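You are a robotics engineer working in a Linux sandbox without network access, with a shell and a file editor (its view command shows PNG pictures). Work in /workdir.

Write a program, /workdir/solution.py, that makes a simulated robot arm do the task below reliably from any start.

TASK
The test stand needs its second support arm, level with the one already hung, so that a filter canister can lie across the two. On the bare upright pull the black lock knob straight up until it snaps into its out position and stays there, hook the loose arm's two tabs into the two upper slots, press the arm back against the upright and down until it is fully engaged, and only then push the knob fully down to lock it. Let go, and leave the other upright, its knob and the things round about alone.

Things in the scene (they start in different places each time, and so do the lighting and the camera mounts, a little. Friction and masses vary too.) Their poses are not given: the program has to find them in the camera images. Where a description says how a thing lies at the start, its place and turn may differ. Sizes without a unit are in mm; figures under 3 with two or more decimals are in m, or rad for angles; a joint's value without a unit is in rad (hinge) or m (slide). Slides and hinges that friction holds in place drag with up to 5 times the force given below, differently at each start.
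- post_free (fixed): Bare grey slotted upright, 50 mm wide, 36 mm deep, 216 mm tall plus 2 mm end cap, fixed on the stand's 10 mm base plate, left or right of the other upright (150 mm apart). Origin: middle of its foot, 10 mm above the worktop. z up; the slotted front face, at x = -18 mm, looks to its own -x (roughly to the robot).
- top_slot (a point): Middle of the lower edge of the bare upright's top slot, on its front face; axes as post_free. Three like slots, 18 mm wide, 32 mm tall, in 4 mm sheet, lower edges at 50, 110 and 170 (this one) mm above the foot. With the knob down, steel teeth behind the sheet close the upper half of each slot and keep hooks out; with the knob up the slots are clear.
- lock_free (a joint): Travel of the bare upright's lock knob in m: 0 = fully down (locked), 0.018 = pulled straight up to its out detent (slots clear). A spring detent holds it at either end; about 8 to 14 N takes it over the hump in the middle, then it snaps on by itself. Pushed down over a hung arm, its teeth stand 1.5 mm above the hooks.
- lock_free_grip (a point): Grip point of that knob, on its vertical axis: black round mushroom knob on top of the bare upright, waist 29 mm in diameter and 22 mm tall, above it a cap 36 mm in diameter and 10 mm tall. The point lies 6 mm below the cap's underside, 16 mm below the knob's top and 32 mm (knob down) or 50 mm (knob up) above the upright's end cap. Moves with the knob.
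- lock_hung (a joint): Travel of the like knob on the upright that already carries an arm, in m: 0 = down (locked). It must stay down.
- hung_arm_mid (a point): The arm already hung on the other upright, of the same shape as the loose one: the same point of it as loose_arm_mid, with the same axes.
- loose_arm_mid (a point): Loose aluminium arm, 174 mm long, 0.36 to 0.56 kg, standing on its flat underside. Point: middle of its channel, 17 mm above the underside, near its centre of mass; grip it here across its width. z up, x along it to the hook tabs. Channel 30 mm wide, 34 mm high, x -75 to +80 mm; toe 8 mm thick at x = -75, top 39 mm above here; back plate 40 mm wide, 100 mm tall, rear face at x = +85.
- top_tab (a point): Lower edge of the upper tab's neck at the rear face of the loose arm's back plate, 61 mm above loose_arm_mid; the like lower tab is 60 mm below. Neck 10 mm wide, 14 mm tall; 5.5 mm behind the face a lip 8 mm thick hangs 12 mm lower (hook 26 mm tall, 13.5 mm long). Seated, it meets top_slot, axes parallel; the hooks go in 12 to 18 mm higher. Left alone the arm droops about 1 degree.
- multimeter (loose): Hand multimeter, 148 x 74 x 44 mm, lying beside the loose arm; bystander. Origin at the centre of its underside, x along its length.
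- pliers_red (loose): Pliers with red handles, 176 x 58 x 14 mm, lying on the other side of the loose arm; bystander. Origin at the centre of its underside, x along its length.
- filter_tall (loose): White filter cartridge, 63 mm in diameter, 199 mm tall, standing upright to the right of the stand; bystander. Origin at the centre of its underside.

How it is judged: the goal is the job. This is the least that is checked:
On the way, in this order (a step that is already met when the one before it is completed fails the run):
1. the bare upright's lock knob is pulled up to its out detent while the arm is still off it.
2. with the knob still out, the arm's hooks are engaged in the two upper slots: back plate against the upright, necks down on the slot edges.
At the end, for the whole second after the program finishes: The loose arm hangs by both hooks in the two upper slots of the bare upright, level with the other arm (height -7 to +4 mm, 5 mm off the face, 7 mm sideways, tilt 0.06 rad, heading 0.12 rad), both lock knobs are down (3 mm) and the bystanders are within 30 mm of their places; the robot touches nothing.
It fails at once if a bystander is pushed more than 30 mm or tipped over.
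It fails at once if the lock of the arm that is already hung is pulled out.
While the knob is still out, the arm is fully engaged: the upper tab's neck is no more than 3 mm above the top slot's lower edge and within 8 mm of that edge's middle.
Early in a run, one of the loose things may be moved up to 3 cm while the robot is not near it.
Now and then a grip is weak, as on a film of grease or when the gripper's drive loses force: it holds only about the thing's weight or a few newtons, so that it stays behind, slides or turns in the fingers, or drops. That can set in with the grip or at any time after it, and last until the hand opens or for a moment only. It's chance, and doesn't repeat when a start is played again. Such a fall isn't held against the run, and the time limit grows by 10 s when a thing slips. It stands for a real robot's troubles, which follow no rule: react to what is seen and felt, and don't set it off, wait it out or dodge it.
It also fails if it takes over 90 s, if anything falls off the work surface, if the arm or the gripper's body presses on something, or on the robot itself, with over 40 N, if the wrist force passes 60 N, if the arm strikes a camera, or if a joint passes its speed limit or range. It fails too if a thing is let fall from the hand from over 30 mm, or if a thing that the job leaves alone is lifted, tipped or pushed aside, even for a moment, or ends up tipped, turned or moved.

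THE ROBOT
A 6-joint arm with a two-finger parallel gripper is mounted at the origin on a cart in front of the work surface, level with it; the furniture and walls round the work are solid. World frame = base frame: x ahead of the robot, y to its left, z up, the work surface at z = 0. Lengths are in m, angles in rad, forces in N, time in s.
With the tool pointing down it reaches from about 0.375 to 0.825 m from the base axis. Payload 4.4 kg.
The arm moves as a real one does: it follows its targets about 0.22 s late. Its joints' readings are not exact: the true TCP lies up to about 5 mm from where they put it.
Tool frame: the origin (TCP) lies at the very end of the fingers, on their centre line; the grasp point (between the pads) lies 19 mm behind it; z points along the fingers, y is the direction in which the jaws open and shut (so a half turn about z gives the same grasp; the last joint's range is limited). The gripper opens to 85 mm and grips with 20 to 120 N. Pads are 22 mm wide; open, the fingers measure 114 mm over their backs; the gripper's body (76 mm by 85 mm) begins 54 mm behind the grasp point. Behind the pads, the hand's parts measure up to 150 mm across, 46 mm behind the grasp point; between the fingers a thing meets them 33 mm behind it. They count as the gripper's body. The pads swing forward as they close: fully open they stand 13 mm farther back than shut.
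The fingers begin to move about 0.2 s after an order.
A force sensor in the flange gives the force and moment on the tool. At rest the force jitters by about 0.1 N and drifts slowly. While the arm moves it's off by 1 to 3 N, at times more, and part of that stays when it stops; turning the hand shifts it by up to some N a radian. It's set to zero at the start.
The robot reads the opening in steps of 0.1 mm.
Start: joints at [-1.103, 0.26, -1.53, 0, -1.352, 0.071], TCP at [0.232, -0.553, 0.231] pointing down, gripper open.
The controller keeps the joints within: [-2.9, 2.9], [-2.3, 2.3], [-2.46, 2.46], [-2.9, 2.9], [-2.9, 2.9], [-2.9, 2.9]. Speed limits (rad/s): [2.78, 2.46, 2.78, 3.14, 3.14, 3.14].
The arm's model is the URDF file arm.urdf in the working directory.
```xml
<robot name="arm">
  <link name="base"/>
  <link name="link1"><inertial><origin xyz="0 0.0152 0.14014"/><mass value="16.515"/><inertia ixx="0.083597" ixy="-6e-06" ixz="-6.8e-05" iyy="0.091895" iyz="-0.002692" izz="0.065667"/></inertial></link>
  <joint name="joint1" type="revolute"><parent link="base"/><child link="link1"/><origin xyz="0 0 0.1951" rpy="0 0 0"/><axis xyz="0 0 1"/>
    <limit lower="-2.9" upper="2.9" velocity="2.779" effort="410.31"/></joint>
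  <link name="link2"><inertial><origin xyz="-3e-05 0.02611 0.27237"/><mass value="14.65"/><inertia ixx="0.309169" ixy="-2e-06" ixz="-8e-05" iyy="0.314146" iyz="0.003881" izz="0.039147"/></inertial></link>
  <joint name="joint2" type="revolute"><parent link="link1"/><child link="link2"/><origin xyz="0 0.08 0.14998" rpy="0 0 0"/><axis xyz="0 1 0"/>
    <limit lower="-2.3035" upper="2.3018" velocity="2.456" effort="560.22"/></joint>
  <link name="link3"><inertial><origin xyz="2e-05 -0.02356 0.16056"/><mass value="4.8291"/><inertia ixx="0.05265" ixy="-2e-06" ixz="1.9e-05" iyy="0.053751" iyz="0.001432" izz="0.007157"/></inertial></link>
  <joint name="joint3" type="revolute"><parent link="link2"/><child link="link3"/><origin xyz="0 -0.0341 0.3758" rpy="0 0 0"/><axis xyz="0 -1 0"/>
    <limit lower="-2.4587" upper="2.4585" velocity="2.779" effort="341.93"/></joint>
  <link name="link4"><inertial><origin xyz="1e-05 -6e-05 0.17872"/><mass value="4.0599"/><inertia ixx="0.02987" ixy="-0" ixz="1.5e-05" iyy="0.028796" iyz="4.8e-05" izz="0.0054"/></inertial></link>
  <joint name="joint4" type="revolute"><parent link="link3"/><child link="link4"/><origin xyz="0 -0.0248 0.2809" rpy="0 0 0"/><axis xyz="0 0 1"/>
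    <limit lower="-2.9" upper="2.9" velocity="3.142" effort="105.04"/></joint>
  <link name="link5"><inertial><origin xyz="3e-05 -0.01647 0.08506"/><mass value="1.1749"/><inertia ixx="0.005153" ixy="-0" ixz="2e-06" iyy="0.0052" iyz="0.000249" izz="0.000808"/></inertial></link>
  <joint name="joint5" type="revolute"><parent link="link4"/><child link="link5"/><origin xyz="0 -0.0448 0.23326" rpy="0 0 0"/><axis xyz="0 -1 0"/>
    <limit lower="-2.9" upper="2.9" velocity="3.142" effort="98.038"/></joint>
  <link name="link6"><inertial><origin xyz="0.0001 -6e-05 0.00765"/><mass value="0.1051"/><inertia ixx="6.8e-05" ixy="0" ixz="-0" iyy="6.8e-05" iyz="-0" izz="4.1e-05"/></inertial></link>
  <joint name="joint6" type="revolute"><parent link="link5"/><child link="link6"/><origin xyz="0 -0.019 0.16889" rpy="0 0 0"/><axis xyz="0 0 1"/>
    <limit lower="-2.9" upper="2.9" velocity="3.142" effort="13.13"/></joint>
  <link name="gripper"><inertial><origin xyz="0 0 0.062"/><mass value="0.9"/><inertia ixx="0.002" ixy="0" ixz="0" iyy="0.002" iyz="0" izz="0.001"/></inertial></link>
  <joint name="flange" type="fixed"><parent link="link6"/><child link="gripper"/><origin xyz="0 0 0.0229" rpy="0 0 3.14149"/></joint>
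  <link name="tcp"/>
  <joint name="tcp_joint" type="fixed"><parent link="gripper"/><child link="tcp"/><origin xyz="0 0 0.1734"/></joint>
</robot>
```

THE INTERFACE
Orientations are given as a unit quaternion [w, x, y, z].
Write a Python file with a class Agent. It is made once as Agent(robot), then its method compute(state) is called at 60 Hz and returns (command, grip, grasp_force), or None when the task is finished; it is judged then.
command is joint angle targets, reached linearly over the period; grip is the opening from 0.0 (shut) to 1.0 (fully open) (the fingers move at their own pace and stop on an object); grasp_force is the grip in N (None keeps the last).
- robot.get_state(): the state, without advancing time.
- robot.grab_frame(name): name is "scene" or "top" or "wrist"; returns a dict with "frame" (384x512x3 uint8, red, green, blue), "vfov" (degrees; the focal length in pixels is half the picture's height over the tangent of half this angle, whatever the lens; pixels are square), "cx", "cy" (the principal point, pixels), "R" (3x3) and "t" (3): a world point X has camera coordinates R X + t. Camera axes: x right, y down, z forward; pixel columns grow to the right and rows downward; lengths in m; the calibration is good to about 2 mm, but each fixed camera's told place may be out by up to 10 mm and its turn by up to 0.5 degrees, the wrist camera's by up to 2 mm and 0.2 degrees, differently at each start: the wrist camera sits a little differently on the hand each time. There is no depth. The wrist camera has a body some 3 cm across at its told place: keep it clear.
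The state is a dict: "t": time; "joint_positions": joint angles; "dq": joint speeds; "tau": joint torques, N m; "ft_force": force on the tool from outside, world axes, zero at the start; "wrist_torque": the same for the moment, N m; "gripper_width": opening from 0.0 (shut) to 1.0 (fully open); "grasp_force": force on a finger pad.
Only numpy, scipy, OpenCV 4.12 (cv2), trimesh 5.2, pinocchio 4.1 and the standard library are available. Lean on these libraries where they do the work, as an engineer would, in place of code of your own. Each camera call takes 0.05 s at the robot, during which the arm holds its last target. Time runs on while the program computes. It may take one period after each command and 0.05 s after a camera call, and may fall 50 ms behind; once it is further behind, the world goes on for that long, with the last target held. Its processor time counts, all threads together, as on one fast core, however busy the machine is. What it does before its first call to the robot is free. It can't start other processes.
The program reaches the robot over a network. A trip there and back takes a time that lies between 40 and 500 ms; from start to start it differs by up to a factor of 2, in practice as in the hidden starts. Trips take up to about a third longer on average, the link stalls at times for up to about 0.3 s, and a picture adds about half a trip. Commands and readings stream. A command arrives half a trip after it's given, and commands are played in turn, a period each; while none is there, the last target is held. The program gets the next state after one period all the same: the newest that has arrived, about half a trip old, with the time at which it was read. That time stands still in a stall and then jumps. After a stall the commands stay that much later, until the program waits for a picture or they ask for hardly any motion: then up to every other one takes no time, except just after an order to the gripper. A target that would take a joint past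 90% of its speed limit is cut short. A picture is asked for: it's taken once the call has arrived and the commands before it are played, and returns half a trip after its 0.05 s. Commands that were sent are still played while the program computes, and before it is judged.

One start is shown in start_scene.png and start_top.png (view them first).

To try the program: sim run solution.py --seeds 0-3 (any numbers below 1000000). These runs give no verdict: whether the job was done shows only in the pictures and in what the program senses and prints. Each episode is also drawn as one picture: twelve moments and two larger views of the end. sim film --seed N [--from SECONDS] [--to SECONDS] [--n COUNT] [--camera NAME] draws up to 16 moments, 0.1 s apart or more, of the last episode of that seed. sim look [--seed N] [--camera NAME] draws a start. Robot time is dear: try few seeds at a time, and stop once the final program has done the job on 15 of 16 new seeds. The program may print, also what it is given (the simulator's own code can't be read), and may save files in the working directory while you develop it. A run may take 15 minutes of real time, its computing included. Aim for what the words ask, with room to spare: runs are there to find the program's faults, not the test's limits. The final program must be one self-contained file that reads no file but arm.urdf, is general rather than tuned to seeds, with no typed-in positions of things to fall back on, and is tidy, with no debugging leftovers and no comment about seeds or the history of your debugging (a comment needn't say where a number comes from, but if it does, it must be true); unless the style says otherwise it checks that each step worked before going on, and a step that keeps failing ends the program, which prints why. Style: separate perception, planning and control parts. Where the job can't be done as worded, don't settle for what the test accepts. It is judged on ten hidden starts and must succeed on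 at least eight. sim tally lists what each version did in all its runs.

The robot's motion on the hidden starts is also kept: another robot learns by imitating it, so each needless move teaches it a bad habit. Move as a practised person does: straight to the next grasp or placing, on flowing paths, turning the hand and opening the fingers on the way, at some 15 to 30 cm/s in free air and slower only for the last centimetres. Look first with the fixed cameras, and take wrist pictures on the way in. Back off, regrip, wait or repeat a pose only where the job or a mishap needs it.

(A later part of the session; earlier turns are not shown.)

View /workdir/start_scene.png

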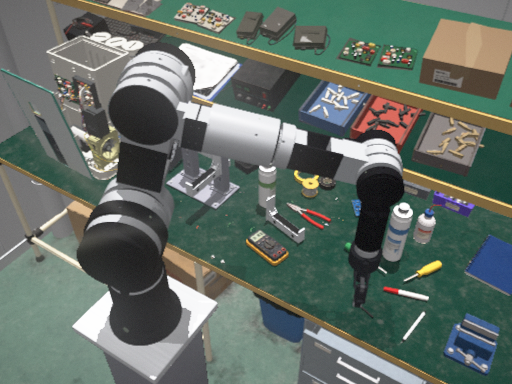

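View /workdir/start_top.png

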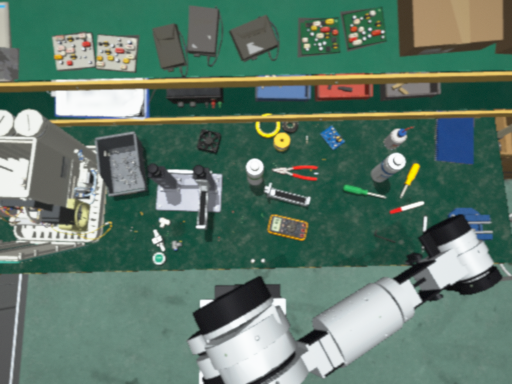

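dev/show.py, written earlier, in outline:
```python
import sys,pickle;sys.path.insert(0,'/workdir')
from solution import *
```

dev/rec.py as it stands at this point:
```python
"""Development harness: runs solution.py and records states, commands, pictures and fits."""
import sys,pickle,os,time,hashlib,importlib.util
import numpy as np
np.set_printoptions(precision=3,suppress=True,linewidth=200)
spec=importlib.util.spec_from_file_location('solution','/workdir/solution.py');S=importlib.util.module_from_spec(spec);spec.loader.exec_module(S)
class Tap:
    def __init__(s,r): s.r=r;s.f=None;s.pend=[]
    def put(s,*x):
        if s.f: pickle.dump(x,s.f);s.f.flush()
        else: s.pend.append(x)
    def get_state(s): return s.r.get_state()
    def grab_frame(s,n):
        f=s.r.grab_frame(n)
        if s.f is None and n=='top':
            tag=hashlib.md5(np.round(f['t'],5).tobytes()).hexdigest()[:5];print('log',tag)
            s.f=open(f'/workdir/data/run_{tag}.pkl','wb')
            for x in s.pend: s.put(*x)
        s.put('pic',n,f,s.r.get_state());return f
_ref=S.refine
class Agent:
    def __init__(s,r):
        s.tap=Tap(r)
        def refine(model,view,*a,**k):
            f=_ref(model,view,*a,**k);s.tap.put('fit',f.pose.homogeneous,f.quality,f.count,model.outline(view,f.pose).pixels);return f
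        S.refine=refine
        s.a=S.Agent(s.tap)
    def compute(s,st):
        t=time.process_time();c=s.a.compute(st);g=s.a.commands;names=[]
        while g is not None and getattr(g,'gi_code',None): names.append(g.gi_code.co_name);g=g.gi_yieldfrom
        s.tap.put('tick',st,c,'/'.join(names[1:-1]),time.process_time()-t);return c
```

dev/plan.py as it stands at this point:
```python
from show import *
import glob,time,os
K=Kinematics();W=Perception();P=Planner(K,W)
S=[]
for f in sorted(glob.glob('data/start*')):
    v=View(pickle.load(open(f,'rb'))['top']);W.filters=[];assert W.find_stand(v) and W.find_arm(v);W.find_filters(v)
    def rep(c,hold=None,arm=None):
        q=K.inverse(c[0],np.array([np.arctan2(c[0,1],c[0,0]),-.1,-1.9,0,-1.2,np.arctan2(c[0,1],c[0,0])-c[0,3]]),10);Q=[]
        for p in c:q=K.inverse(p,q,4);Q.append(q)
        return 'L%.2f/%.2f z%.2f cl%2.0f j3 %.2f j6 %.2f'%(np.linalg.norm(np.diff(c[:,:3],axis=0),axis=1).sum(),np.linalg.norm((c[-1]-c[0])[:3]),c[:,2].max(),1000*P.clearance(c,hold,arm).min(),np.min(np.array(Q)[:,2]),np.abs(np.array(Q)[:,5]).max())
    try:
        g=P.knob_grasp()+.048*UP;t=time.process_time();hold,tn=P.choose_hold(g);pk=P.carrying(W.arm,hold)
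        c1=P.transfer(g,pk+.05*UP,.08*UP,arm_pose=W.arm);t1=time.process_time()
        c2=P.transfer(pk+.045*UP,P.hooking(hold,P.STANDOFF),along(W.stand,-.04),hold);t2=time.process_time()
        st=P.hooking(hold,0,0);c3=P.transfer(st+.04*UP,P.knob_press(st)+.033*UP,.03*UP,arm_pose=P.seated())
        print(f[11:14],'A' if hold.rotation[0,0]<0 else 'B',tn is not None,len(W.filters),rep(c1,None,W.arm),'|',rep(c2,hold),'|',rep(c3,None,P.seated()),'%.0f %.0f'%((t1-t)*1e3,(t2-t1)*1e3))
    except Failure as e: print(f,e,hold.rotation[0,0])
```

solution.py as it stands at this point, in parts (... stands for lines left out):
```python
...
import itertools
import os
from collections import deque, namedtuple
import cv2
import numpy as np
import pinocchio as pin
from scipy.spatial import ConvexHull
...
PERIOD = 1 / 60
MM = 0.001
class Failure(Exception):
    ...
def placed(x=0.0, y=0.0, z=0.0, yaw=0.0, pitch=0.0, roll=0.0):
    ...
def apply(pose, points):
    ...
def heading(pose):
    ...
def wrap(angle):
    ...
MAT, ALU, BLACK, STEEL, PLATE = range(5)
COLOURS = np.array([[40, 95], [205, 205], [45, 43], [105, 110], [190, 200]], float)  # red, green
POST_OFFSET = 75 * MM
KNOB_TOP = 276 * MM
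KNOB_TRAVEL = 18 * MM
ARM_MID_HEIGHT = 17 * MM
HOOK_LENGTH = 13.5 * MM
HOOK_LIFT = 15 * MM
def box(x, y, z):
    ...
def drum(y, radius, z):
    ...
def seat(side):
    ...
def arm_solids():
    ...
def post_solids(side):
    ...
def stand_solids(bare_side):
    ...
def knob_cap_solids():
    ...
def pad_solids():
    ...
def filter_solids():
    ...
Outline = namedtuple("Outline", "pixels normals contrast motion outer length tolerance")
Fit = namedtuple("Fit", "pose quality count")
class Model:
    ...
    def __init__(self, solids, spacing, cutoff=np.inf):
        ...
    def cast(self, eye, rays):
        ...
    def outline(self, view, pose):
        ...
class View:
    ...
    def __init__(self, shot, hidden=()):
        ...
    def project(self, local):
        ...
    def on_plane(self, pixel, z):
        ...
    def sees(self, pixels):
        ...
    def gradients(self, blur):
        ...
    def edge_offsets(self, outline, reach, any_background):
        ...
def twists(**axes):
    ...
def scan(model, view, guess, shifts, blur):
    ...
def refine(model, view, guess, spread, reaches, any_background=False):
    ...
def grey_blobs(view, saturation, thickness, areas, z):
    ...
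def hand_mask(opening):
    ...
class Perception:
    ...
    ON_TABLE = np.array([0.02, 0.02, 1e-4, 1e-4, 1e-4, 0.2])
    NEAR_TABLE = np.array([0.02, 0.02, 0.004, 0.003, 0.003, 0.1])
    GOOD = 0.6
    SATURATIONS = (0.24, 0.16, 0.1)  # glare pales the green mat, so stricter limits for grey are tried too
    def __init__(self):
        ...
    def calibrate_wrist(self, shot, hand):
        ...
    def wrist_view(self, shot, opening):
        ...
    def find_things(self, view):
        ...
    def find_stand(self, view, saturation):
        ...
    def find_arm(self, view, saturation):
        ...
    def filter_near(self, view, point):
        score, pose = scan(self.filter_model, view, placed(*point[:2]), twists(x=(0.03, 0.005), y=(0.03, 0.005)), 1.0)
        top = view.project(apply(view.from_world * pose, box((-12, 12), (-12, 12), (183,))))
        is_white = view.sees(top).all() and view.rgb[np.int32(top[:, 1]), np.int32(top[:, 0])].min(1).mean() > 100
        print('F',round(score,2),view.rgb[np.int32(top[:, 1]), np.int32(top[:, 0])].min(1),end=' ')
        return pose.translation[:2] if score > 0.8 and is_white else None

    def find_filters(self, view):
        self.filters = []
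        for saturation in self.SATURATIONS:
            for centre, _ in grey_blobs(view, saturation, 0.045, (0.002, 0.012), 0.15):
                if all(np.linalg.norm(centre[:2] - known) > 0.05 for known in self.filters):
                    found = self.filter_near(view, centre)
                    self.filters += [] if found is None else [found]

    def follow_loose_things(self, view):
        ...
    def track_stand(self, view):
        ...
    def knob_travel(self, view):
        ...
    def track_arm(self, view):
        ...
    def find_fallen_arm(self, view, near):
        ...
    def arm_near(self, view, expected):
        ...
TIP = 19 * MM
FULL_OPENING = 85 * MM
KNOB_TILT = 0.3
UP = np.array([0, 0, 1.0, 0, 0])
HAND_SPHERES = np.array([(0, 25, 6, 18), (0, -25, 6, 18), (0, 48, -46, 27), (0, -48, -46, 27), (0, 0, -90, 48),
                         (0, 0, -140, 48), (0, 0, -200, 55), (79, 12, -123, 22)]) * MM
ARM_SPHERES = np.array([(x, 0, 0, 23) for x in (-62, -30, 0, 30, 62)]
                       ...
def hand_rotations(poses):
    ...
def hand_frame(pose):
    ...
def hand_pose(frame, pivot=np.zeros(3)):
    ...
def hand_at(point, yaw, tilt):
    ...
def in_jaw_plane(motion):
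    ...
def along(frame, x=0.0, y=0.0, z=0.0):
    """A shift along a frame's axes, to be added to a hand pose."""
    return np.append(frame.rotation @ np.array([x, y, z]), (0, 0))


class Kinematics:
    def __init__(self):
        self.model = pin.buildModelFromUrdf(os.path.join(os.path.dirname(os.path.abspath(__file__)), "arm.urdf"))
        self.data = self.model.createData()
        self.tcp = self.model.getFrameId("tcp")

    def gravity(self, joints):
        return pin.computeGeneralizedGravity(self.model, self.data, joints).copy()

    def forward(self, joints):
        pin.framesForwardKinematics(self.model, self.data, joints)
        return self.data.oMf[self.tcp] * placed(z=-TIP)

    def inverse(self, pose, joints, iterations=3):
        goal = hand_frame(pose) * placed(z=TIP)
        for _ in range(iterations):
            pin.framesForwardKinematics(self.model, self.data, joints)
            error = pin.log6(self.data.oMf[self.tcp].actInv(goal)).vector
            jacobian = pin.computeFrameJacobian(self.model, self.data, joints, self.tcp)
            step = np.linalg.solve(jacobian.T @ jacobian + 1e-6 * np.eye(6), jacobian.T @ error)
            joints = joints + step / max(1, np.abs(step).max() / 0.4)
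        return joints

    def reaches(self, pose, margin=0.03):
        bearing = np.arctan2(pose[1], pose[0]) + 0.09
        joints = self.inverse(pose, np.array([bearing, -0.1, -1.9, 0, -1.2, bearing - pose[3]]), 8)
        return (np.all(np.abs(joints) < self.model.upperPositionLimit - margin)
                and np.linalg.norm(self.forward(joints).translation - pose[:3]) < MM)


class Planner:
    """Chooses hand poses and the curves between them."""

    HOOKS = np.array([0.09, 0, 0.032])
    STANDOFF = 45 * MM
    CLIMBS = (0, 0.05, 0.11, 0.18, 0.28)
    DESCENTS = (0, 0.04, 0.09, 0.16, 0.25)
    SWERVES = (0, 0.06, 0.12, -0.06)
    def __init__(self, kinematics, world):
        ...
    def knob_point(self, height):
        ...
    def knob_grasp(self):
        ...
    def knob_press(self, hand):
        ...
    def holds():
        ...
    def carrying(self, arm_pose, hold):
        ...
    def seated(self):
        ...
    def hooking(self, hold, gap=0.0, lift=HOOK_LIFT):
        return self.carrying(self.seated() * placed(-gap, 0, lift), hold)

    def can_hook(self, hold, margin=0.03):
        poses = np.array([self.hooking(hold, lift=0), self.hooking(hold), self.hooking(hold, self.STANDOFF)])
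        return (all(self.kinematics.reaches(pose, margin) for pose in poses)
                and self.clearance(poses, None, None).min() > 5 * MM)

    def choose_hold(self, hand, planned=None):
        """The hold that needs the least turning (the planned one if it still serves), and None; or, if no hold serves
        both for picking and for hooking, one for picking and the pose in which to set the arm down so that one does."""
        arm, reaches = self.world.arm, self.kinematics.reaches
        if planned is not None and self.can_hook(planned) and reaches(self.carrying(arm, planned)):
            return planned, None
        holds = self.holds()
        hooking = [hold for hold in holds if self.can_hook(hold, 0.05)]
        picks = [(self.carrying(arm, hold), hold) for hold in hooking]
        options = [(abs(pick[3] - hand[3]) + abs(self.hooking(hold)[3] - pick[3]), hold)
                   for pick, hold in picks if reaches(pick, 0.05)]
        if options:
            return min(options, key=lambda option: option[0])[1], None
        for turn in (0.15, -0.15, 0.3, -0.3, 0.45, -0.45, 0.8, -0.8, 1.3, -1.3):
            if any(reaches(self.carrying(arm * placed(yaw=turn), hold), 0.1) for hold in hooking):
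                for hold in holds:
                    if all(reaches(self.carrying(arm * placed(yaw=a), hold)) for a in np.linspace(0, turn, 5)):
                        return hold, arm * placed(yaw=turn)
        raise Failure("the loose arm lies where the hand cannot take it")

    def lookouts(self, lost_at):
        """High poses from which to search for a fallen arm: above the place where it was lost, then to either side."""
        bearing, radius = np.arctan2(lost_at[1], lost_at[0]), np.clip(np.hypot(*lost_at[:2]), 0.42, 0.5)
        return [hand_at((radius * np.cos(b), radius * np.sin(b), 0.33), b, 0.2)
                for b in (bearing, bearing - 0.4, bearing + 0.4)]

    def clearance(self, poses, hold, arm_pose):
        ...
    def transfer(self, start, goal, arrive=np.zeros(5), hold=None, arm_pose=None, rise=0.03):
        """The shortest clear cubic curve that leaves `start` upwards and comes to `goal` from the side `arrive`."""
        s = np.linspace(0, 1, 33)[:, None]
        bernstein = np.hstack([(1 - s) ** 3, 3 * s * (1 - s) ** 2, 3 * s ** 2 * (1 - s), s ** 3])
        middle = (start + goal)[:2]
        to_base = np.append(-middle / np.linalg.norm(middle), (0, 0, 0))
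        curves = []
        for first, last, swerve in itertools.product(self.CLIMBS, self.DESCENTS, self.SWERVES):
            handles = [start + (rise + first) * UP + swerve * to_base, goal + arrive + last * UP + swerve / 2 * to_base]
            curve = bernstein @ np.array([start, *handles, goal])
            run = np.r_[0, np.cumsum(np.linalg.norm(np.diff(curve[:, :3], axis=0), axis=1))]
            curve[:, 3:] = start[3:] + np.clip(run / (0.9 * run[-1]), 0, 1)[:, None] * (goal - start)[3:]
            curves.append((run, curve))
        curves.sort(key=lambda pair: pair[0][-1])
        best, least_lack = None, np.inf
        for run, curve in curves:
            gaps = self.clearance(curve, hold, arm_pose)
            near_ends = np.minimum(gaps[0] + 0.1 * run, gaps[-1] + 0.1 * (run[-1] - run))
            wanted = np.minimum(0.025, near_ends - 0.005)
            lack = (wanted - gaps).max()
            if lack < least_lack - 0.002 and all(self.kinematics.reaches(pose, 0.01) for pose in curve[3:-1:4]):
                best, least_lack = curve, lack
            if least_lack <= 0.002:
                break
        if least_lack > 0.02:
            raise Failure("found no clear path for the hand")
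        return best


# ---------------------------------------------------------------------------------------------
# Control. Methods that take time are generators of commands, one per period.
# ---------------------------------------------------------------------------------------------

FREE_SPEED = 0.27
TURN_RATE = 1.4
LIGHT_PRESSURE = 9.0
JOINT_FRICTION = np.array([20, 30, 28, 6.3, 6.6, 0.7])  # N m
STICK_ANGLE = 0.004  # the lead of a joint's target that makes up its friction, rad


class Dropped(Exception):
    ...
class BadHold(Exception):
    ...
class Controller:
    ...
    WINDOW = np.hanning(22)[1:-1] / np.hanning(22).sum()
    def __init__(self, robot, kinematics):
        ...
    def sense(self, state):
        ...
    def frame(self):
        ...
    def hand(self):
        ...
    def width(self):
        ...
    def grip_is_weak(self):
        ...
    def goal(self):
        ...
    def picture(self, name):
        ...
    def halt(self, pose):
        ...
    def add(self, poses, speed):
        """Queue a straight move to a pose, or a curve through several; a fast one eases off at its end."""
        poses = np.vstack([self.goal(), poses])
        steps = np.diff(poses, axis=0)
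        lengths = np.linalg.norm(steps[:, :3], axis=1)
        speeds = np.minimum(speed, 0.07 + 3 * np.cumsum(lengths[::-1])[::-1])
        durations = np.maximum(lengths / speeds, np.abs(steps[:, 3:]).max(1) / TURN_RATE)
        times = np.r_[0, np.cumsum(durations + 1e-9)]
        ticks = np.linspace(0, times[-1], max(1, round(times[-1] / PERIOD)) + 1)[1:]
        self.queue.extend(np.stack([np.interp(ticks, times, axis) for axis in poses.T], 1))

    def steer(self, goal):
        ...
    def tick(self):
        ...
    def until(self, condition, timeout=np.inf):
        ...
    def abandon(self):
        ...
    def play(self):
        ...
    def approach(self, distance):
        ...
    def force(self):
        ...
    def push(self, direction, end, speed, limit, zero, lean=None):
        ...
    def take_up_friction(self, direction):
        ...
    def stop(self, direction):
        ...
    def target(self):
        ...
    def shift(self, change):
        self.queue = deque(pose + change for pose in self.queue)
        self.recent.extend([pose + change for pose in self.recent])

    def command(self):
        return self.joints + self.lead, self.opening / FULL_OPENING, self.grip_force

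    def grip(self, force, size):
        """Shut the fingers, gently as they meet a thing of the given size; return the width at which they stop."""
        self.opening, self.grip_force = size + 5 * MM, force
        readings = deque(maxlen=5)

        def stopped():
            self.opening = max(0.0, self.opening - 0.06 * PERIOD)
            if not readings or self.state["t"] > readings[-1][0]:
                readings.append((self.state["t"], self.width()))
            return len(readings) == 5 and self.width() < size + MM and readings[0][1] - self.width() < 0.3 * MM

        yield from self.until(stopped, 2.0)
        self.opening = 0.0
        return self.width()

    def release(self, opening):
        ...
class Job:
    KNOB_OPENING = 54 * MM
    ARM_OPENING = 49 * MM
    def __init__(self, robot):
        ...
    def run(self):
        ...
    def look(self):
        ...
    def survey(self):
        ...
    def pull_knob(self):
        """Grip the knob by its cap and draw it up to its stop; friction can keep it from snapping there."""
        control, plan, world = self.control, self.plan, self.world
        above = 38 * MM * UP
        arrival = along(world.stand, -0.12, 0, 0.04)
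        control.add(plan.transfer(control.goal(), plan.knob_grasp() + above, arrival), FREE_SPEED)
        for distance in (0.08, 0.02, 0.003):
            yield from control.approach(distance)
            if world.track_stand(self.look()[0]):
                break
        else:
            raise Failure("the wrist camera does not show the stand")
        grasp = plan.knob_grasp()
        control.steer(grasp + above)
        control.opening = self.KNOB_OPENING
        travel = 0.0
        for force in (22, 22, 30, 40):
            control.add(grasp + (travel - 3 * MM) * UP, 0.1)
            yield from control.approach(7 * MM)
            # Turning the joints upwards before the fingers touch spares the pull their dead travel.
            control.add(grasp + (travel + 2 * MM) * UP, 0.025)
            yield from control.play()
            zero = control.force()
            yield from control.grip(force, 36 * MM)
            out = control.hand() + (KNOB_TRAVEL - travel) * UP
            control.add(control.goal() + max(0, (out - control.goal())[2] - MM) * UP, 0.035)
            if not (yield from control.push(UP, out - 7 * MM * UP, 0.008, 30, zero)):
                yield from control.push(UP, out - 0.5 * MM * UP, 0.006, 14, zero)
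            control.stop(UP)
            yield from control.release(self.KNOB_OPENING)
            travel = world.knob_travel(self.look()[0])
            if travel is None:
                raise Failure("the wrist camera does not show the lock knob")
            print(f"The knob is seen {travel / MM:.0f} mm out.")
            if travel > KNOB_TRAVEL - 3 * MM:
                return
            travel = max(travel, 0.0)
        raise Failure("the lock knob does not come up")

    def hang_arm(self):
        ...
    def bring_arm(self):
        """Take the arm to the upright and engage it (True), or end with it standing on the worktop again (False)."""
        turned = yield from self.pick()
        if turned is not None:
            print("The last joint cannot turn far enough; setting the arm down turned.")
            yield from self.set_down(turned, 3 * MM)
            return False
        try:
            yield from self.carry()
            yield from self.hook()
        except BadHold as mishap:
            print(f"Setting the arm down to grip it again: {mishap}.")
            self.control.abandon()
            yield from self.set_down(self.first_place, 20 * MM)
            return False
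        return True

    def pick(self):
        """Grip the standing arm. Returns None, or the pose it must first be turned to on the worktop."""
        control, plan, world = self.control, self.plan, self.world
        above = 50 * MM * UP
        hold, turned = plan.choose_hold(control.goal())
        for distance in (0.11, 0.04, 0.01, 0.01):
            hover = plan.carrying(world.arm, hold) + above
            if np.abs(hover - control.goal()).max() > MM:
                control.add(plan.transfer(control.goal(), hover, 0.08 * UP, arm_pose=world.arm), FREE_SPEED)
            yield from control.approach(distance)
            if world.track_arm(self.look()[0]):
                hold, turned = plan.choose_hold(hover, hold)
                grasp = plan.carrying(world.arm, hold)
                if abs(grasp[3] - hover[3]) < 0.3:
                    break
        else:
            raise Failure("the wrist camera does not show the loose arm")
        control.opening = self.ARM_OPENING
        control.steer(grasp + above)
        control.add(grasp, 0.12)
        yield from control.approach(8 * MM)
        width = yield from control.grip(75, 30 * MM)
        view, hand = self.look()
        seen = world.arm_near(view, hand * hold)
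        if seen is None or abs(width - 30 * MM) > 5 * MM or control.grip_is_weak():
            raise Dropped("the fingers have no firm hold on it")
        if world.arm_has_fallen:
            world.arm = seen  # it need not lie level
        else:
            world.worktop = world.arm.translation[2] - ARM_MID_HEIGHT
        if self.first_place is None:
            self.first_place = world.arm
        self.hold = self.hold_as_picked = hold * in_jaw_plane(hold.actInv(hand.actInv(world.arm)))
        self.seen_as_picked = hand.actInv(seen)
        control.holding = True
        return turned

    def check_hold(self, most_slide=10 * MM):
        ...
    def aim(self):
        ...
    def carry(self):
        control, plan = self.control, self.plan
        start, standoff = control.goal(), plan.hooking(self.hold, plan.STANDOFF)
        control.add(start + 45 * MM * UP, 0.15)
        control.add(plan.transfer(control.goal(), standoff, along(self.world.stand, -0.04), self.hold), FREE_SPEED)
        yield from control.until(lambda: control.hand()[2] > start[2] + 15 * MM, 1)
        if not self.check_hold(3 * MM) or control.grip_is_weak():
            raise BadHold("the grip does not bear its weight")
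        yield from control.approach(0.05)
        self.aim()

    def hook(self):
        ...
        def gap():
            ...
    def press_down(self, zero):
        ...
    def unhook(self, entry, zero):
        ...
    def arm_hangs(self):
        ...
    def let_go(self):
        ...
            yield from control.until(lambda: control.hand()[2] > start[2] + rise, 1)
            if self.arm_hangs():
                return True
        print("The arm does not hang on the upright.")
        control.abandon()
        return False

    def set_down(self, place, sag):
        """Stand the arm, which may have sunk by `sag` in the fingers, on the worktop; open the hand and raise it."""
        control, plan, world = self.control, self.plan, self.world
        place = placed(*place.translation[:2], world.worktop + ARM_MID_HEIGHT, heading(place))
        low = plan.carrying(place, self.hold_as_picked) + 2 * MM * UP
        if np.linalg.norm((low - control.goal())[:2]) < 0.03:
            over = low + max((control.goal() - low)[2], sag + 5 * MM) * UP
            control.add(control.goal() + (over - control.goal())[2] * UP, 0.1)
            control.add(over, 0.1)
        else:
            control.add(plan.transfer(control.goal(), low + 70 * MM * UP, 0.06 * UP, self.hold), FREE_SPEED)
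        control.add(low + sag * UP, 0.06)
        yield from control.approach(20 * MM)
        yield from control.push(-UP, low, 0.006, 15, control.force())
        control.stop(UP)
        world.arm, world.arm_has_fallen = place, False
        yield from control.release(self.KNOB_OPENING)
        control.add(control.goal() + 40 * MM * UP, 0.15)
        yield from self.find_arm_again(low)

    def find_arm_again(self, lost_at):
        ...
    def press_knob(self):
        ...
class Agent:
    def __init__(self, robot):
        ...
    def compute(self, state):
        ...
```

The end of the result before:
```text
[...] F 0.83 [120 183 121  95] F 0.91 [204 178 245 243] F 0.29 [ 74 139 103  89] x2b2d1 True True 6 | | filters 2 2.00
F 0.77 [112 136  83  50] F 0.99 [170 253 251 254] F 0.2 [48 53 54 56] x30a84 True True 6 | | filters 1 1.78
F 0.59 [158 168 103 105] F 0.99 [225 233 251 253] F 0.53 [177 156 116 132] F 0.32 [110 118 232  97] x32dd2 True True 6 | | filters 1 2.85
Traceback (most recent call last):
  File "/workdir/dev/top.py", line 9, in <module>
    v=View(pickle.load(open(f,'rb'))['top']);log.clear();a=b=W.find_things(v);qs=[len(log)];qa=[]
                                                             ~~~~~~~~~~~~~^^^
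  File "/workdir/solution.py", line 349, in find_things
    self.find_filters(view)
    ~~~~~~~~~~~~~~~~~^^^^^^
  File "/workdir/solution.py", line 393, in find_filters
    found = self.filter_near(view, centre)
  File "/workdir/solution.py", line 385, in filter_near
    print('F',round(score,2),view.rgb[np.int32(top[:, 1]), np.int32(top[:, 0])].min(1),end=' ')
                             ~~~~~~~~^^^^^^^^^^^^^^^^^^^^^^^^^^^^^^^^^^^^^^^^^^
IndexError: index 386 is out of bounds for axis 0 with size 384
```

```bash
cd /workdir && cat > dev/patch6.py <<'E'
s=open('solution.py').read()
def rep(a,b):
    global s
    assert s.count(a)==1,(s.count(a),a)
    s=s.replace(a,b)
i=s.index("        top = view.project(apply(view.from_world * pose");j=s.index("    def find_filters")
s=s[:i]+"        return pose.translation[:2] if score > 0.85 else None\n\n"+s[j:]
i=s.index("    def choose_hold");j=s.index("    def lookouts")
s=s[:i]+'''    def grasping(self, hold):
        """The hand pose for picking the arm with a hold, and the angle by which the closing fingers must swing
        the arm round because the last joint cannot turn far enough; None if the hand cannot get there."""
        for swing in sorted(np.arange(-0.36, 0.37, 0.03), key=abs):
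            pose = self.carrying(self.world.arm * placed(yaw=swing), hold)
            if self.kinematics.reaches(pose, 0.04):
                return pose, swing
        return None

    def choose_hold(self, hand, planned=None):
        """Of the holds that serve for both picking and hooking, the planned one, else the one with the least turning
        and the most room."""
        costs = []
        for hold in self.holds():
            grasp = self.grasping(hold)
            if grasp is not None and self.can_hook(hold, 0.05):
                pose, swing = grasp
                turning = abs(pose[3] - hand[3]) + abs(self.hooking(hold)[3] - pose[3])
                crowding = max(0, 0.02 - self.clearance(np.array([pose]), None, None)[0])
                keeps_plan = planned is not None and hold.isApprox(planned)
                costs.append((turning + 10 * abs(swing) + 300 * crowding - 3 * keeps_plan, hold))
        if not costs:
            raise Failure("the loose arm lies where the hand cannot take it")
        return min(costs, key=lambda pair: pair[0])[1]

'''+s[j:]
rep("""        turned = yield from self.pick()
        if turned is not None:
            print("The last joint cannot turn far enough; setting the arm down turned.")
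            yield from self.set_down(turned, 3 * MM)
            return False
""","        yield from self.pick()\n")
rep("self.set_down(self.first_place, 20 * MM)","self.set_down()")
rep('''        """Grip the standing arm. Returns None, or the pose it must first be turned to on the worktop."""
''','''        """Grip the standing arm, looking at it on the way in."""
''')
rep("hold, turned = plan.choose_hold(control.goal())","hold = plan.choose_hold(control.goal())")
rep("hover = plan.carrying(world.arm, hold) + above","hover = plan.grasping(hold)[0] + above")
rep("""                hold, turned = plan.choose_hold(hover, hold)
                grasp = plan.carrying(world.arm, hold)
""","""                hold = plan.choose_hold(hover, hold)
                grasp, swing = plan.grasping(hold)
""")
rep("        control.opening = self.ARM_OPENING\n","        control.opening = self.ARM_OPENING + 30 * MM * abs(swing)\n")
rep("""        width = yield from control.grip(75, 30 * MM)
""","""        width = yield from control.grip(75, 30 * MM, 30 * MM * abs(swing))
        world.arm = world.arm * placed(yaw=swing)
""")
rep("        control.holding = True\n        return turned\n","        control.holding = True\n")
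rep('''    def grip(self, force, size):
        """Shut the fingers, gently as they meet a thing of the given size; return the width at which they stop."""
        self.opening, self.grip_force = size + 5 * MM, force
''','''    def grip(self, force, size, skew=0.0):
        """Shut the fingers, gently as they meet a thing of the given size (wider by `skew` while it lies askew);
        return the width at which they stop."""
        self.opening, self.grip_force = size + skew + 5 * MM, force
''')
i=s.index("    def set_down");j=s.index("        control.stop(UP)\n        world.arm, world")
s=s[:i]+'''    def set_down(self):
        """Stand the arm, which may have sunk in the fingers, where it first stood; open the hand and raise it."""
        control, plan, world = self.control, self.plan, self.world
        place = self.first_place
        low = plan.carrying(place, self.hold_as_picked) + 2 * MM * UP
        if np.linalg.norm((low - control.goal())[:2]) < 0.05:
            control.add(low + max((control.goal() - low)[2], 0.05) * UP, 0.1)
        else:
            control.add(plan.transfer(control.goal(), low + 70 * MM * UP, 0.06 * UP, self.hold), FREE_SPEED)
        control.add(low + 20 * MM * UP, 0.06)
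        yield from control.play()
        yield from control.push(-UP, low, 0.006, 15, control.force())
'''+s[j:]
rep("""        durations = np.maximum(lengths / speeds, np.abs(steps[:, 3:]).max(1) / TURN_RATE)
""","""        turns = np.maximum(np.abs(steps[:, 3] - np.diff(np.arctan2(poses[:, 1], poses[:, 0]))), np.abs(steps[:, 4]))
        durations = np.maximum(lengths / speeds, turns / TURN_RATE)
""")
rep("TURN_RATE = 1.4","TURN_RATE = 1.5  # of the hand against the arm's own swing, rad/s")
open('solution.py','w').write(s)
E
python dev/patch6.py; cat > dev/plan.py <<'E'
from show import *
import glob,time,os
K=Kinematics();W=Perception();P=Planner(K,W)
class R:
    def get_state(s): return {'joint_positions':np.array([-1.103, 0.26, -1.53, 0, -1.352, 0.071])}
for f in sorted(glob.glob('data/start*')):
    v=View(pickle.load(open(f,'rb'))['top']);assert W.find_things(v)
    def rep(c,hold=None,arm=None):
        C=Controller(R(),K);C.halt(c[0]);C.add(c,FREE_SPEED);c=np.array(C.queue);b=np.arctan2(c[0,1],c[0,0])
        q=K.inverse(c[0],np.array([b,-.1,-1.9,0,-1.2,b-c[0,3]]),10);Q=[]
        for p in c:q=K.inverse(p,q,4);Q.append(q)
        Q=np.array(Q);sp=(np.abs(Q[10:]-Q[:-10])*6/K.model.velocityLimit).max()
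        return 'L%.2f/%.2f z%.2f cl%3.0f j3 %.2f j6 %.2f v%.2f'%(np.linalg.norm(np.diff(c[:,:3],axis=0),axis=1).sum(),np.linalg.norm((c[-1]-c[0])[:3]),c[:,2].max(),1000*P.clearance(c,hold,arm)[5 if hold is not None else 25:].min(),Q[:,2].min(),np.abs(Q[:,5]).max(),sp)
    try:
        g=P.knob_grasp()+.048*UP;t=time.process_time();hold=P.choose_hold(g);pk,sw=P.grasping(hold)
        c0=P.transfer(hand_pose(K.forward(R().get_state()['joint_positions'])),g-.01*UP,along(W.stand,-.12,0,.04))
        t=time.process_time();hold=P.choose_hold(g);pk,sw=P.grasping(hold);t0=time.process_time()
        c1=P.transfer(g,pk+.05*UP,.08*UP,arm_pose=W.arm);t1=time.process_time()
        c2=P.transfer(pk+.045*UP,P.hooking(hold,P.STANDOFF),along(W.stand,-.04),hold);t2=time.process_time()
        st=P.hooking(hold,0,0);c3=P.transfer(st+.04*UP,P.knob_press(st)+.033*UP,.03*UP,arm_pose=P.seated())
        print(f[11:17],'A' if hold.rotation[0,0]<0 else 'B','%5.2f'%sw,len(W.filters),'pick cl %3.0f %3.0f'%tuple(1e3*P.clearance(np.array([pk]),h,None)[0] for h in (None,hold)),rep(c1,None,W.arm),'|',rep(c2,hold),'|',rep(c3,None,P.seated())[-22:],'%.0f %.0f %.0f'%((t0-t)*1e3,(t1-t0)*1e3,(t2-t1)*1e3))
    except Failure as e: print(f,e)
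E
python dev/plan.py
```

```text
000_10 B  0.00 1 pick cl  98  98 L0.49/0.45 z0.34 cl 19 j3 -2.10 j6 1.16 v0.16 | L0.41/0.38 z0.14 cl 22 j3 -2.40 j6 1.15 v0.33 | j3 -2.10 j6 0.71 v0.25 19 125 94
001_10 B  0.00 1 pick cl  90  90 L0.62/0.57 z0.33 cl 19 j3 -2.24 j6 0.84 v0.27 | L0.66/0.54 z0.23 cl 22 j3 -2.40 j6 1.10 v0.35 | j3 -1.98 j6 1.00 v0.23 47 97 250
002_10 B  0.00 1 pick cl  69  69 L0.42/0.38 z0.33 cl 19 j3 -2.03 j6 2.41 v0.64 | L0.26/0.25 z0.14 cl 22 j3 -2.41 j6 2.39 v0.72 | j3 -2.21 j6 0.10 v0.25 18 127 48
003_10 B  0.00 2 pick cl 145 110 L0.44/0.42 z0.33 cl 19 j3 -2.14 j6 0.95 v0.27 | L0.30/0.29 z0.14 cl 22 j3 -2.30 j6 0.94 v0.40 | j3 -2.07 j6 0.24 v0.26 27 112 47
004_10 A  0.00 2 pick cl  29  29 L0.57/0.53 z0.33 cl 16 j3 -1.89 j6 1.01 v0.32 | L0.59/0.48 z0.22 cl 22 j3 -1.93 j6 2.45 v0.34 | j3 -1.61 j6 2.58 v0.30 32 112 243
005_10 B  0.00 1 pick cl 107 107 L0.51/0.49 z0.33 cl 19 j3 -2.17 j6 1.50 v0.25 | L0.50/0.40 z0.22 cl 22 j3 -2.19 j6 1.48 v0.31 | j3 -1.95 j6 0.70 v0.25 19 109 239
006_10 A  0.00 1 pick cl  71  70 L0.50/0.48 z0.33 cl 16 j3 -1.92 j6 0.58 v0.20 | L0.50/0.40 z0.22 cl 22 j3 -1.90 j6 2.59 v0.48 | j3 -1.65 j6 2.68 v0.30 79 78 190
007_10 B  0.00 1 pick cl  88  77 L0.40/0.37 z0.33 cl 19 j3 -2.29 j6 0.42 v0.24 | L0.27/0.26 z0.14 cl 22 j3 -2.36 j6 0.52 v0.22 | j3 -2.14 j6 0.45 v0.25 46 109 60
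008_10 B  0.00 1 pick cl 175 175 L0.69/0.64 z0.33 cl 19 j3 -2.27 j6 0.80 v0.28 | L0.69/0.60 z0.23 cl 22 j3 -2.36 j6 1.07 v0.31 | j3 -1.95 j6 0.97 v0.23 36 142 204
009_11 B  0.00 1 pick cl  93  93 L0.60/0.56 z0.33 cl 19 j3 -2.22 j6 1.68 v0.28 | L0.59/0.49 z0.23 cl 22 j3 -2.23 j6 1.66 v0.27 | j3 -1.90 j6 0.95 v0.24 32 161 203
010_11 A  0.00 1 pick cl 149 149 L0.69/0.63 z0.33 cl 16 j3 -2.14 j6 0.90 v0.26 | L0.69/0.59 z0.22 cl 22 j3 -2.18 j6 2.28 v0.46 | j3 -1.75 j6 2.45 v0.26 51 141 154
011_11 B  0.00 1 pick cl 110  89 L0.60/0.55 z0.33 cl 19 j3 -2.17 j6 0.97 v0.34 | L0.64/0.51 z0.23 cl 22 j3 -2.35 j6 1.04 v0.40 | j3 -1.93 j6 0.94 v0.24 32 157 202
012_11 B  0.00 1 pick cl 127 127 L0.50/0.48 z0.33 cl 19 j3 -2.21 j6 0.42 v0.23 | L0.48/0.37 z0.22 cl 22 j3 -2.25 j6 0.36 v0.23 | j3 -2.09 j6 0.31 v0.26 31 82 268
013_11 B  0.00 1 pick cl  91  55 L0.58/0.53 z0.33 cl 19 j3 -2.25 j6 1.33 v0.41 | L0.59/0.48 z0.23 cl 22 j3 -2.38 j6 1.33 v0.48 | j3 -2.07 j6 0.92 v0.23 19 140 218
014_11 B  0.00 1 pick cl  93  63 L0.40/0.38 z0.33 cl 19 j3 -2.22 j6 0.35 v0.24 | L0.28/0.27 z0.14 cl 22 j3 -2.34 j6 0.52 v0.26 | j3 -2.12 j6 0.45 v0.25 48 66 48
015_11 A  0.00 1 pick cl 153 150 L0.62/0.60 z0.33 cl 14 j3 -2.07 j6 0.71 v0.22 | L0.62/0.53 z0.22 cl 22 j3 -2.07 j6 2.45 v0.40 | j3 -1.72 j6 2.57 v0.28 45 82 259
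x01d6f B  0.00 1 pick cl 138 138 L0.64/0.60 z0.33 cl 19 j3 -2.25 j6 0.83 v0.28 | L0.65/0.55 z0.23 cl 22 j3 -2.31 j6 1.08 v0.31 | j3 -1.85 j6 0.98 v0.24 79 115 169
x0a7c7 A  0.00 1 pick cl  20  20 L0.60/0.54 z0.33 cl 16 j3 -2.03 j6 1.76 v0.48 | L0.63/0.50 z0.22 cl 22 j3 -2.20 j6 2.32 v0.30 | j3 -1.83 j6 2.49 v0.26 33 159 201
x0bcf7 B  0.00 1 pick cl 124 124 L0.56/0.54 z0.33 cl 19 j3 -2.15 j6 0.60 v0.23 | L0.56/0.46 z0.23 cl 22 j3 -2.19 j6 0.72 v0.24 | j3 -1.99 j6 0.65 v0.25 30 51 239
x0e334 B  0.00 1 pick cl 128 128 L0.62/0.59 z0.33 cl 19 j3 -2.09 j6 0.57 v0.23 | L0.62/0.53 z0.23 cl 22 j3 -2.19 j6 0.75 v0.24 | j3 -1.99 j6 0.67 v0.25 33 96 245
x10077 A  0.00 2 pick cl  69  69 L0.58/0.55 z0.34 cl 15 j3 -2.04 j6 1.02 v0.31 | L0.58/0.48 z0.22 cl 22 j3 -2.05 j6 2.39 v0.31 | j3 -1.69 j6 2.53 v0.28 32 112 240
x22c09 A  0.00 2 pick cl  82  82 L0.46/0.43 z0.33 cl 16 j3 -1.99 j6 1.61 v0.52 | L0.37/0.36 z0.14 cl 22 j3 -2.11 j6 2.57 v0.27 | j3 -1.85 j6 2.66 v0.27 32 82 47
x284ca B  0.00 1 pick cl 106 106 L0.52/0.50 z0.33 cl 19 j3 -1.88 j6 2.75 v0.62 | L0.50/0.40 z0.22 cl 22 j3 -2.21 j6 2.74 v0.68 | j3 -2.03 j6 0.54 v0.26 31 67 266
x2b2d1 B  0.00 1 pick cl  78  78 L0.40/0.37 z0.33 cl 19 j3 -1.94 j6 2.52 v0.63 | L0.25/0.24 z0.14 cl 22 j3 -2.37 j6 2.50 v0.73 | j3 -2.17 j6 0.29 v0.26 17 65 44
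x30a84 B  0.00 1 pick cl  98  96 L0.58/0.52 z0.33 cl 19 j3 -1.99 j6 2.36 v0.56 | L0.55/0.45 z0.23 cl 22 j3 -2.25 j6 2.35 v0.67 | j3 -2.11 j6 0.57 v0.25 31 146 216
x32dd2 B  0.24 1 pick cl  75  75 L0.42/0.39 z0.33 cl 11 j3 -1.81 j6 2.85 v0.62 | L0.27/0.26 z0.14 cl 22 j3 -2.26 j6 2.82 v0.71 | j3 -2.06 j6 0.19 v0.26 95 126 45
x407be B  0.00 1 pick cl  65  65 L0.36/0.33 z0.33 cl 19 j3 -1.97 j6 1.76 v0.51 | L0.20/0.19 z0.14 cl 22 j3 -2.31 j6 1.74 v0.72 | j3 -2.13 j6 0.07 v0.26 31 97 49
x41115 A  0.00 1 pick cl 161 161 L0.60/0.58 z0.33 cl 16 j3 -2.05 j6 0.44 v0.23 | L0.59/0.50 z0.22 cl 22 j3 -2.09 j6 2.74 v0.47 | j3 -1.92 j6 2.75 v0.29 50 95 202
x464bf A  0.00 1 pick cl 129 129 L0.53/0.51 z0.33 cl 16 j3 -2.08 j6 1.79 v0.44 | L0.51/0.42 z0.22 cl 22 j3 -2.07 j6 2.66 v0.29 | j3 -1.82 j6 2.72 v0.28 31 78 248
x46835 B  0.00 1 pick cl 178 178 L0.62/0.60 z0.33 cl 19 j3 -2.19 j6 0.80 v0.23 | L0.60/0.51 z0.23 cl 22 j3 -2.27 j6 0.74 v0.26 | j3 -2.07 j6 0.52 v0.26 19 94 262
x470fb A  0.00 1 pick cl 101 101 L0.51/0.48 z0.33 cl 16 j3 -2.03 j6 1.90 v0.47 | L0.48/0.37 z0.22 cl 22 j3 -2.02 j6 2.79 v0.30 | j3 -1.81 j6 2.79 v0.31 32 64 282
x4de51 B  0.00 2 pick cl  26  26 L0.41/0.39 z0.33 cl 19 j3 -1.84 j6 2.47 v0.62 | L0.27/0.26 z0.14 cl 22 j3 -2.25 j6 2.45 v0.72 | j3 -2.05 j6 0.31 v0.26 31 109 48
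x6082d B  0.00 1 pick cl 121 121 L0.40/0.38 z0.33 cl 19 j3 -1.79 j6 2.57 v0.61 | L0.24/0.23 z0.14 cl 22 j3 -2.22 j6 2.55 v0.71 | j3 -2.04 j6 0.09 v0.26 18 96 45
x60a1d B  0.00 1 pick cl  87  70 L0.45/0.42 z0.33 cl 19 j3 -1.85 j6 2.04 v0.54 | L0.34/0.33 z0.14 cl 22 j3 -2.27 j6 2.02 v0.72 | j3 -2.09 j6 0.26 v0.26 17 79 49
x62580 B  0.00 1 pick cl  62  33 L0.42/0.39 z0.33 cl 19 j3 -2.04 j6 0.54 v0.23 | L0.34/0.31 z0.14 cl 22 j3 -2.34 j6 0.56 v0.35 | j3 -2.08 j6 0.49 v0.26 18 112 96
x6a5fc A  0.00 1 pick cl 107 107 L0.65/0.60 z0.33 cl 16 j3 -2.09 j6 1.49 v0.38 | L0.65/0.55 z0.24 cl 22 j3 -2.08 j6 2.28 v0.21 | j3 -1.66 j6 2.45 v0.27 32 142 207
x6aa2d A  0.00 1 pick cl 121 121 L0.65/0.60 z0.33 cl 16 j3 -1.91 j6 0.79 v0.23 | L0.65/0.55 z0.22 cl 22 j3 -1.95 j6 2.42 v0.47 | j3 -1.56 j6 2.55 v0.30 33 159 203
x74eeb B  0.00 1 pick cl  10  10 L0.61/0.52 z0.35 cl 19 j3 -1.78 j6 1.62 v0.25 | L0.60/0.47 z0.23 cl 22 j3 -2.33 j6 1.61 v0.36 | j3 -2.13 j6 0.62 v0.25 30 307 102
x7d258 B  0.00 1 pick cl 130 130 L0.49/0.46 z0.34 cl 19 j3 -1.75 j6 2.76 v0.62 | L0.39/0.38 z0.14 cl 22 j3 -2.33 j6 2.74 v0.73 | j3 -2.14 j6 0.45 v0.25 45 114 61
x892f6 A  0.00 1 pick cl 176 176 L0.68/0.65 z0.33 cl 13 j3 -1.95 j6 0.70 v0.21 | L0.68/0.59 z0.22 cl 22 j3 -1.98 j6 2.47 v0.42 | j3 -1.65 j6 2.58 v0.29 78 97 192
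x9a887 A  0.00 1 pick cl  83  83 L0.50/0.47 z0.33 cl 16 j3 -2.10 j6 1.80 v0.44 | L0.46/0.36 z0.22 cl 22 j3 -2.10 j6 2.83 v0.33 | j3 -1.87 j6 2.83 v0.30 32 95 236
x9c21d B  0.00 1 pick cl  56  21 L0.41/0.38 z0.33 cl 19 j3 -2.13 j6 0.84 v0.37 | L0.33/0.29 z0.14 cl 22 j3 -2.38 j6 0.85 v0.56 | j3 -2.04 j6 0.75 v0.25 29 82 65
xa667b B  0.00 1 pick cl 121  86 L0.52/0.49 z0.33 cl 19 j3 -2.20 j6 0.76 v0.24 | L0.50/0.40 z0.22 cl 22 j3 -2.32 j6 0.76 v0.30 | j3 -2.17 j6 0.45 v0.25 17 62 208
xa6caf B  0.00 1 pick cl 104  69 L0.53/0.51 z0.33 cl 18 j3 -2.28 j6 0.66 v0.29 | L0.54/0.43 z0.24 cl 22 j3 -2.33 j6 0.93 v0.31 | j3 -2.01 j6 0.83 v0.24 34 79 253
xaaca5 B  0.00 1 pick cl  80  80 L0.53/0.50 z0.33 cl 19 j3 -1.86 j6 2.42 v0.56 | L0.50/0.40 z0.22 cl 22 j3 -2.20 j6 2.40 v0.68 | j3 -2.03 j6 0.44 v0.26 30 82 268
xb0201 B  0.00 1 pick cl 107  77 L0.55/0.53 z0.33 cl 16 j3 -2.10 j6 0.60 v0.24 | L0.57/0.46 z0.23 cl 22 j3 -2.27 j6 0.73 v0.30 | j3 -2.02 j6 0.65 v0.25 32 80 255
xb45ff B  0.00 1 pick cl  76  76 L0.45/0.42 z0.34 cl 19 j3 -2.08 j6 0.88 v0.19 | L0.34/0.33 z0.14 cl 22 j3 -2.39 j6 0.86 v0.27 | j3 -2.21 j6 0.25 v0.25 30 97 49
data/start_xbef0e.pkl the loose arm lies where the hand cannot take it
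xbf37f B  0.00 1 pick cl  77  42 L0.45/0.42 z0.34 cl 19 j3 -1.82 j6 1.23 v0.38 | L0.43/0.36 z0.14 cl 22 j3 -2.37 j6 1.23 v0.58 | j3 -2.02 j6 0.70 v0.25 31 111 142
xcc60a B  0.00 1 pick cl 153 153 L0.43/0.40 z0.33 cl 19 j3 -2.16 j6 1.19 v0.34 | L0.26/0.25 z0.14 cl 22 j3 -2.30 j6 1.16 v0.53 | j3 -2.08 j6 0.15 v0.25 30 82 61
xcce13 B  0.00 1 pick cl  58  58 L0.48/0.44 z0.33 cl 19 j3 -2.07 j6 1.51 v0.24 | L0.41/0.38 z0.14 cl 22 j3 -2.43 j6 1.50 v0.34 | j3 -2.15 j6 0.78 v0.24 32 142 96
xcfef4 B  0.00 1 pick cl  54  18 L0.56/0.51 z0.33 cl 19 j3 -2.08 j6 1.24 v0.36 | L0.59/0.46 z0.23 cl 22 j3 -2.30 j6 1.23 v0.44 | j3 -1.97 j6 0.75 v0.25 32 158 226
xdac9e B  0.00 1 pick cl  90  90 L0.56/0.53 z0.33 cl 19 j3 -2.10 j6 1.77 v0.36 | L0.54/0.44 z0.22 cl 22 j3 -2.37 j6 1.76 v0.39 | j3 -2.23 j6 0.34 v0.25 30 103 228
xe3fca B  0.00 1 pick cl  93  67 L0.37/0.35 z0.33 cl 19 j3 -2.08 j6 1.23 v0.32 | L0.21/0.20 z0.14 cl 22 j3 -2.32 j6 1.22 v0.56 | j3 -2.15 j6 0.03 v0.25 17 95 49
xedbfb B  0.00 1 pick cl 131 131 L0.50/0.47 z0.34 cl 19 j3 -2.05 j6 0.40 v0.16 | L0.40/0.39 z0.14 cl 22 j3 -2.31 j6 0.58 v0.24 | j3 -2.09 j6 0.51 v0.25 62 81 46
xfa1c7 B -0.21 1 pick cl 127 127 L0.47/0.45 z0.33 cl 18 j3 -1.76 j6 2.85 v0.62 | L0.36/0.36 z0.14 cl 22 j3 -2.24 j6 2.83 v0.72 | j3 -2.05 j6 0.26 v0.26 49 72 34
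```

```bash
cd /workdir && cat > dev/mc.py <<'E'
from show import *
import glob,os
K=Kinematics();W=Perception();P=Planner(K,W)
if not os.path.exists('data/scenes.pk'):
    S=[]
    for f in sorted(glob.glob('data/start*')):
        W.find_things(View(pickle.load(open(f,'rb'))['top']));S.append((f[11:17],W.stand.homogeneous,W.side,W.arm.homogeneous,W.filters))
    pickle.dump(S,open('data/scenes.pk','wb'))
S=pickle.load(open('data/scenes.pk','rb'))
a=np.array([[*s[1][:2,3],heading(pin.SE3(s[1])),*s[3][:2,3],np.hypot(*s[3][:2,3])] for s in S]);print(a.min(0),a.max(0))
B,A=P.holds();W.filters=[]
bad=0
for x in np.arange(a[:,0].min()-.015,a[:,0].min()+.03,.005):
    row=''
    for y in np.linspace(a[:,1].min(),a[:,1].max(),4):
        for side in (1,-1):
            for yaw in (a[:,2].min(),0,a[:,2].max()):
                W.stand,W.side=placed(x,y,0,yaw),side;row+='.AB2'[P.can_hook(A,.05)+2*P.can_hook(B,.05)]
            row+=' '
    print('%.3f'%x,row)
for xy in ((.42,-.17),(.5,-.25),(.58,-.15),(.5,-.35)):
    out=[]
    for h in np.arange(2.0,3.7,.08):
        W.arm=placed(*xy,.017,h);g=P.grasping(B);out.append('None' if g is None else '%.2f'%g[1])
    print(xy,*out)
mx=[]
for s in S:
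    W.stand,W.side,W.arm,W.filters=pin.SE3(s[1]),s[2],pin.SE3(s[3]),s[4]
    for h in (A,B):
        pose=P.carrying(W.arm,h);mx.append(apply(hand_frame(pose),np.array([0,0,-.346]))[0])
print(np.sort(mx)[-5:])
E
python dev/mc.py
```

```text
[ 0.555  0.029 -0.226  0.393 -0.328  0.455] [ 0.647  0.214  0.202  0.55  -0.138  0.608]
0.540 2A. ..B 22. A.B 222 A.B 222 22B 
0.545 22. ..B 22. A.B 222 A.B 222 22B 
0.550 22. ..B 22B A.B 222 2.B 222 22B 
0.555 22. .BB 22B A.B 222 2BB 222 22B 
0.560 22. .BB 22B ABB 222 2BB 222 22B 
0.565 22B .BB 22B ABB 222 2BB 222 22B 
0.570 22B .BB 22B 2BB 222 2BB 222 22B 
0.575 22B BBB 22B 2BB 222 2BB 222 22B 
0.580 22B BBB 22B 2BB 222 2BB 222 22B 
0.585 22B BBB 22B 2BB 222 2BB 222 22B 
(0.42, -0.17) 0.00 0.00 0.00 0.00 0.00 0.00 -0.03 -0.12 -0.21 -0.27 -0.36 None 0.30 0.24 0.15 0.06 0.00 0.00 0.00 0.00 0.00 0.00
(0.5, -0.25) 0.00 0.00 0.00 0.00 0.00 -0.03 -0.12 -0.18 -0.27 -0.36 0.33 0.27 0.18 0.09 0.03 0.00 0.00 0.00 0.00 0.00 0.00 0.00
(0.58, -0.15) 0.00 0.00 0.00 0.00 0.00 0.00 0.00 0.00 -0.06 -0.15 -0.21 -0.30 None 0.30 0.21 0.15 0.06 0.00 0.00 0.00 0.00 0.00
(0.5, -0.35) 0.00 0.00 0.00 0.00 -0.09 -0.18 -0.24 -0.33 0.33 0.27 0.18 0.09 0.03 0.00 0.00 0.00 0.00 0.00 0.00 0.00 0.00 0.00
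[0.552 0.571 0.591 0.6   0.611]
```

```bash
cd /workdir && python - <<'E'
s=open('solution.py').read()
def rep(a,b):
    global s
    assert s.count(a)==1,(s.count(a),a)
    s=s.replace(a,b)
rep("np.arange(-0.36, 0.37, 0.03)","0.03 * np.arange(-14, 15)")
rep("STANDOFF = 45 * MM","STANDOFF = 33 * MM")
rep("self.can_hook(hold, 0.05)","self.can_hook(hold, 0.04)")
rep("self.kinematics.reaches(pose, 0.01)","self.kinematics.reaches(pose, 0.02)")
rep("abs(width - 30 * MM) > 5 * MM","not 26 * MM < width < 30.5 * MM")
rep("along(self.world.stand, -0.04), self.hold)","along(self.world.stand, -0.045), self.hold)")
open('solution.py','w').write(s)
E
python dev/mc.py | head -8; python dev/plan.py | awk '{print $1,$2,$3,$9,$12,$20,$21,$23,$25,$26}' | column -c 200; python - <<'E'
import pickle,numpy as np
S=pickle.load(open('/workdir/data/scenes.pk','rb'))
for s in sorted(S,key=lambda s:s[1][0,3])[:10]: print(s[0],s[1][:2,3].round(3),round(np.arctan2(s[1][1,0],s[1][0,0]),2),s[2])
E
```

```bash
cd /workdir && sim run dev/rec.py --seeds 102,107,100,31
```

```text
[ 0.555  0.029 -0.226  0.393 -0.328  0.455] [ 0.647  0.214  0.202  0.55  -0.138  0.608]
0.540 22. .BB 22B A.B 222 2BB 222 22B 
0.545 22. .BB 22B ABB 222 2BB 222 22B 
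0.550 22B .BB 22B ABB 222 2BB 222 22B 
0.555 22B .BB 22B ABB 222 2BB 222 22B 
0.560 22B BBB 22B 2BB 222 2BB 222 22B 
0.565 22B BBB 22B 2BB 222 2BB 222 22B 
0.570 22B BBB 22B 2BB 222 2BB 222 22B 
x0a7c7 [0.555 0.145] -0.21 1
xdac9e [0.559 0.105] 0.2 1
013_11 [0.56  0.137] -0.15 1
010_11 [0.566 0.181] -0.21 1
xa667b [0.573 0.117] 0.14 1
002_10 [0.575 0.081] 0.03 -1
x41115 [0.576 0.102] 0.04 1
x74eeb [0.578 0.089] -0.03 1
001_10 [0.581 0.149] -0.22 1
x30a84 [0.582 0.137] 0.08 1
bash: column: command not found
```

```text
seed 102: ran (32.82 s, 0.29 s of it while the program computed)
  peaks (forces smoothed over 0.04 s; joint_speed as a share of its limit): {'wrist_N': 47.46, 'joint_speed': 0.62}
  printed:
    log 32dd2
    The knob is seen 18 mm out.
    Lost the arm: the fingers have no firm hold on it.
    Lost the arm: the fingers have no firm hold on it.
    Pressed the arm down to -0.1 mm from its seat; a stop was felt.
    Pushed the knob to -0.0 mm from fully down; a stop was felt.
    Done: the arm is hung and locked.
seed 107: ran (24.02 s, 0.28 s of it while the program computed)
  peaks (forces smoothed over 0.04 s; joint_speed as a share of its limit): {'wrist_N': 37.48, 'joint_speed': 0.64}
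  printed:
    log bef0e
    The knob is seen 19 mm out.
    Pressed the arm down to -0.6 mm from its seat; a stop was felt.
    Pushed the knob to +0.5 mm from fully down; a stop was felt.
    Done: the arm is hung and locked.
seed 100: ran (9.82 s, 0.22 s of it while the program computed)
  peaks (forces smoothed over 0.04 s; joint_speed as a share of its limit): {'wrist_N': 42.64, 'joint_speed': 0.24}
  printed:
    log 01d6f
    Stopped: the wrist camera does not show the lock knob.
seed 31: ran (26.0 s, 0.26 s of it while the program computed)
  peaks (forces smoothed over 0.04 s; joint_speed as a share of its limit): {'wrist_N': 25.3, 'joint_speed': 0.34}
  printed:
    log 74eeb
    The knob is seen 18 mm out.
    Pressed the arm down to -2.7 mm from its seat; a stop was felt.
    Pushed the knob to +0.7 mm from fully down; a stop was felt.
    Done: the arm is hung and locked.
seed 31 drawn, picture: /workdir/pics/film_107_31.png
seed 100 drawn, picture: /workdir/pics/film_107_100.png
seed 102 drawn, picture: /workdir/pics/film_107_102.png
seed 107 drawn, picture: /workdir/pics/film_107_107.png
4 run
```

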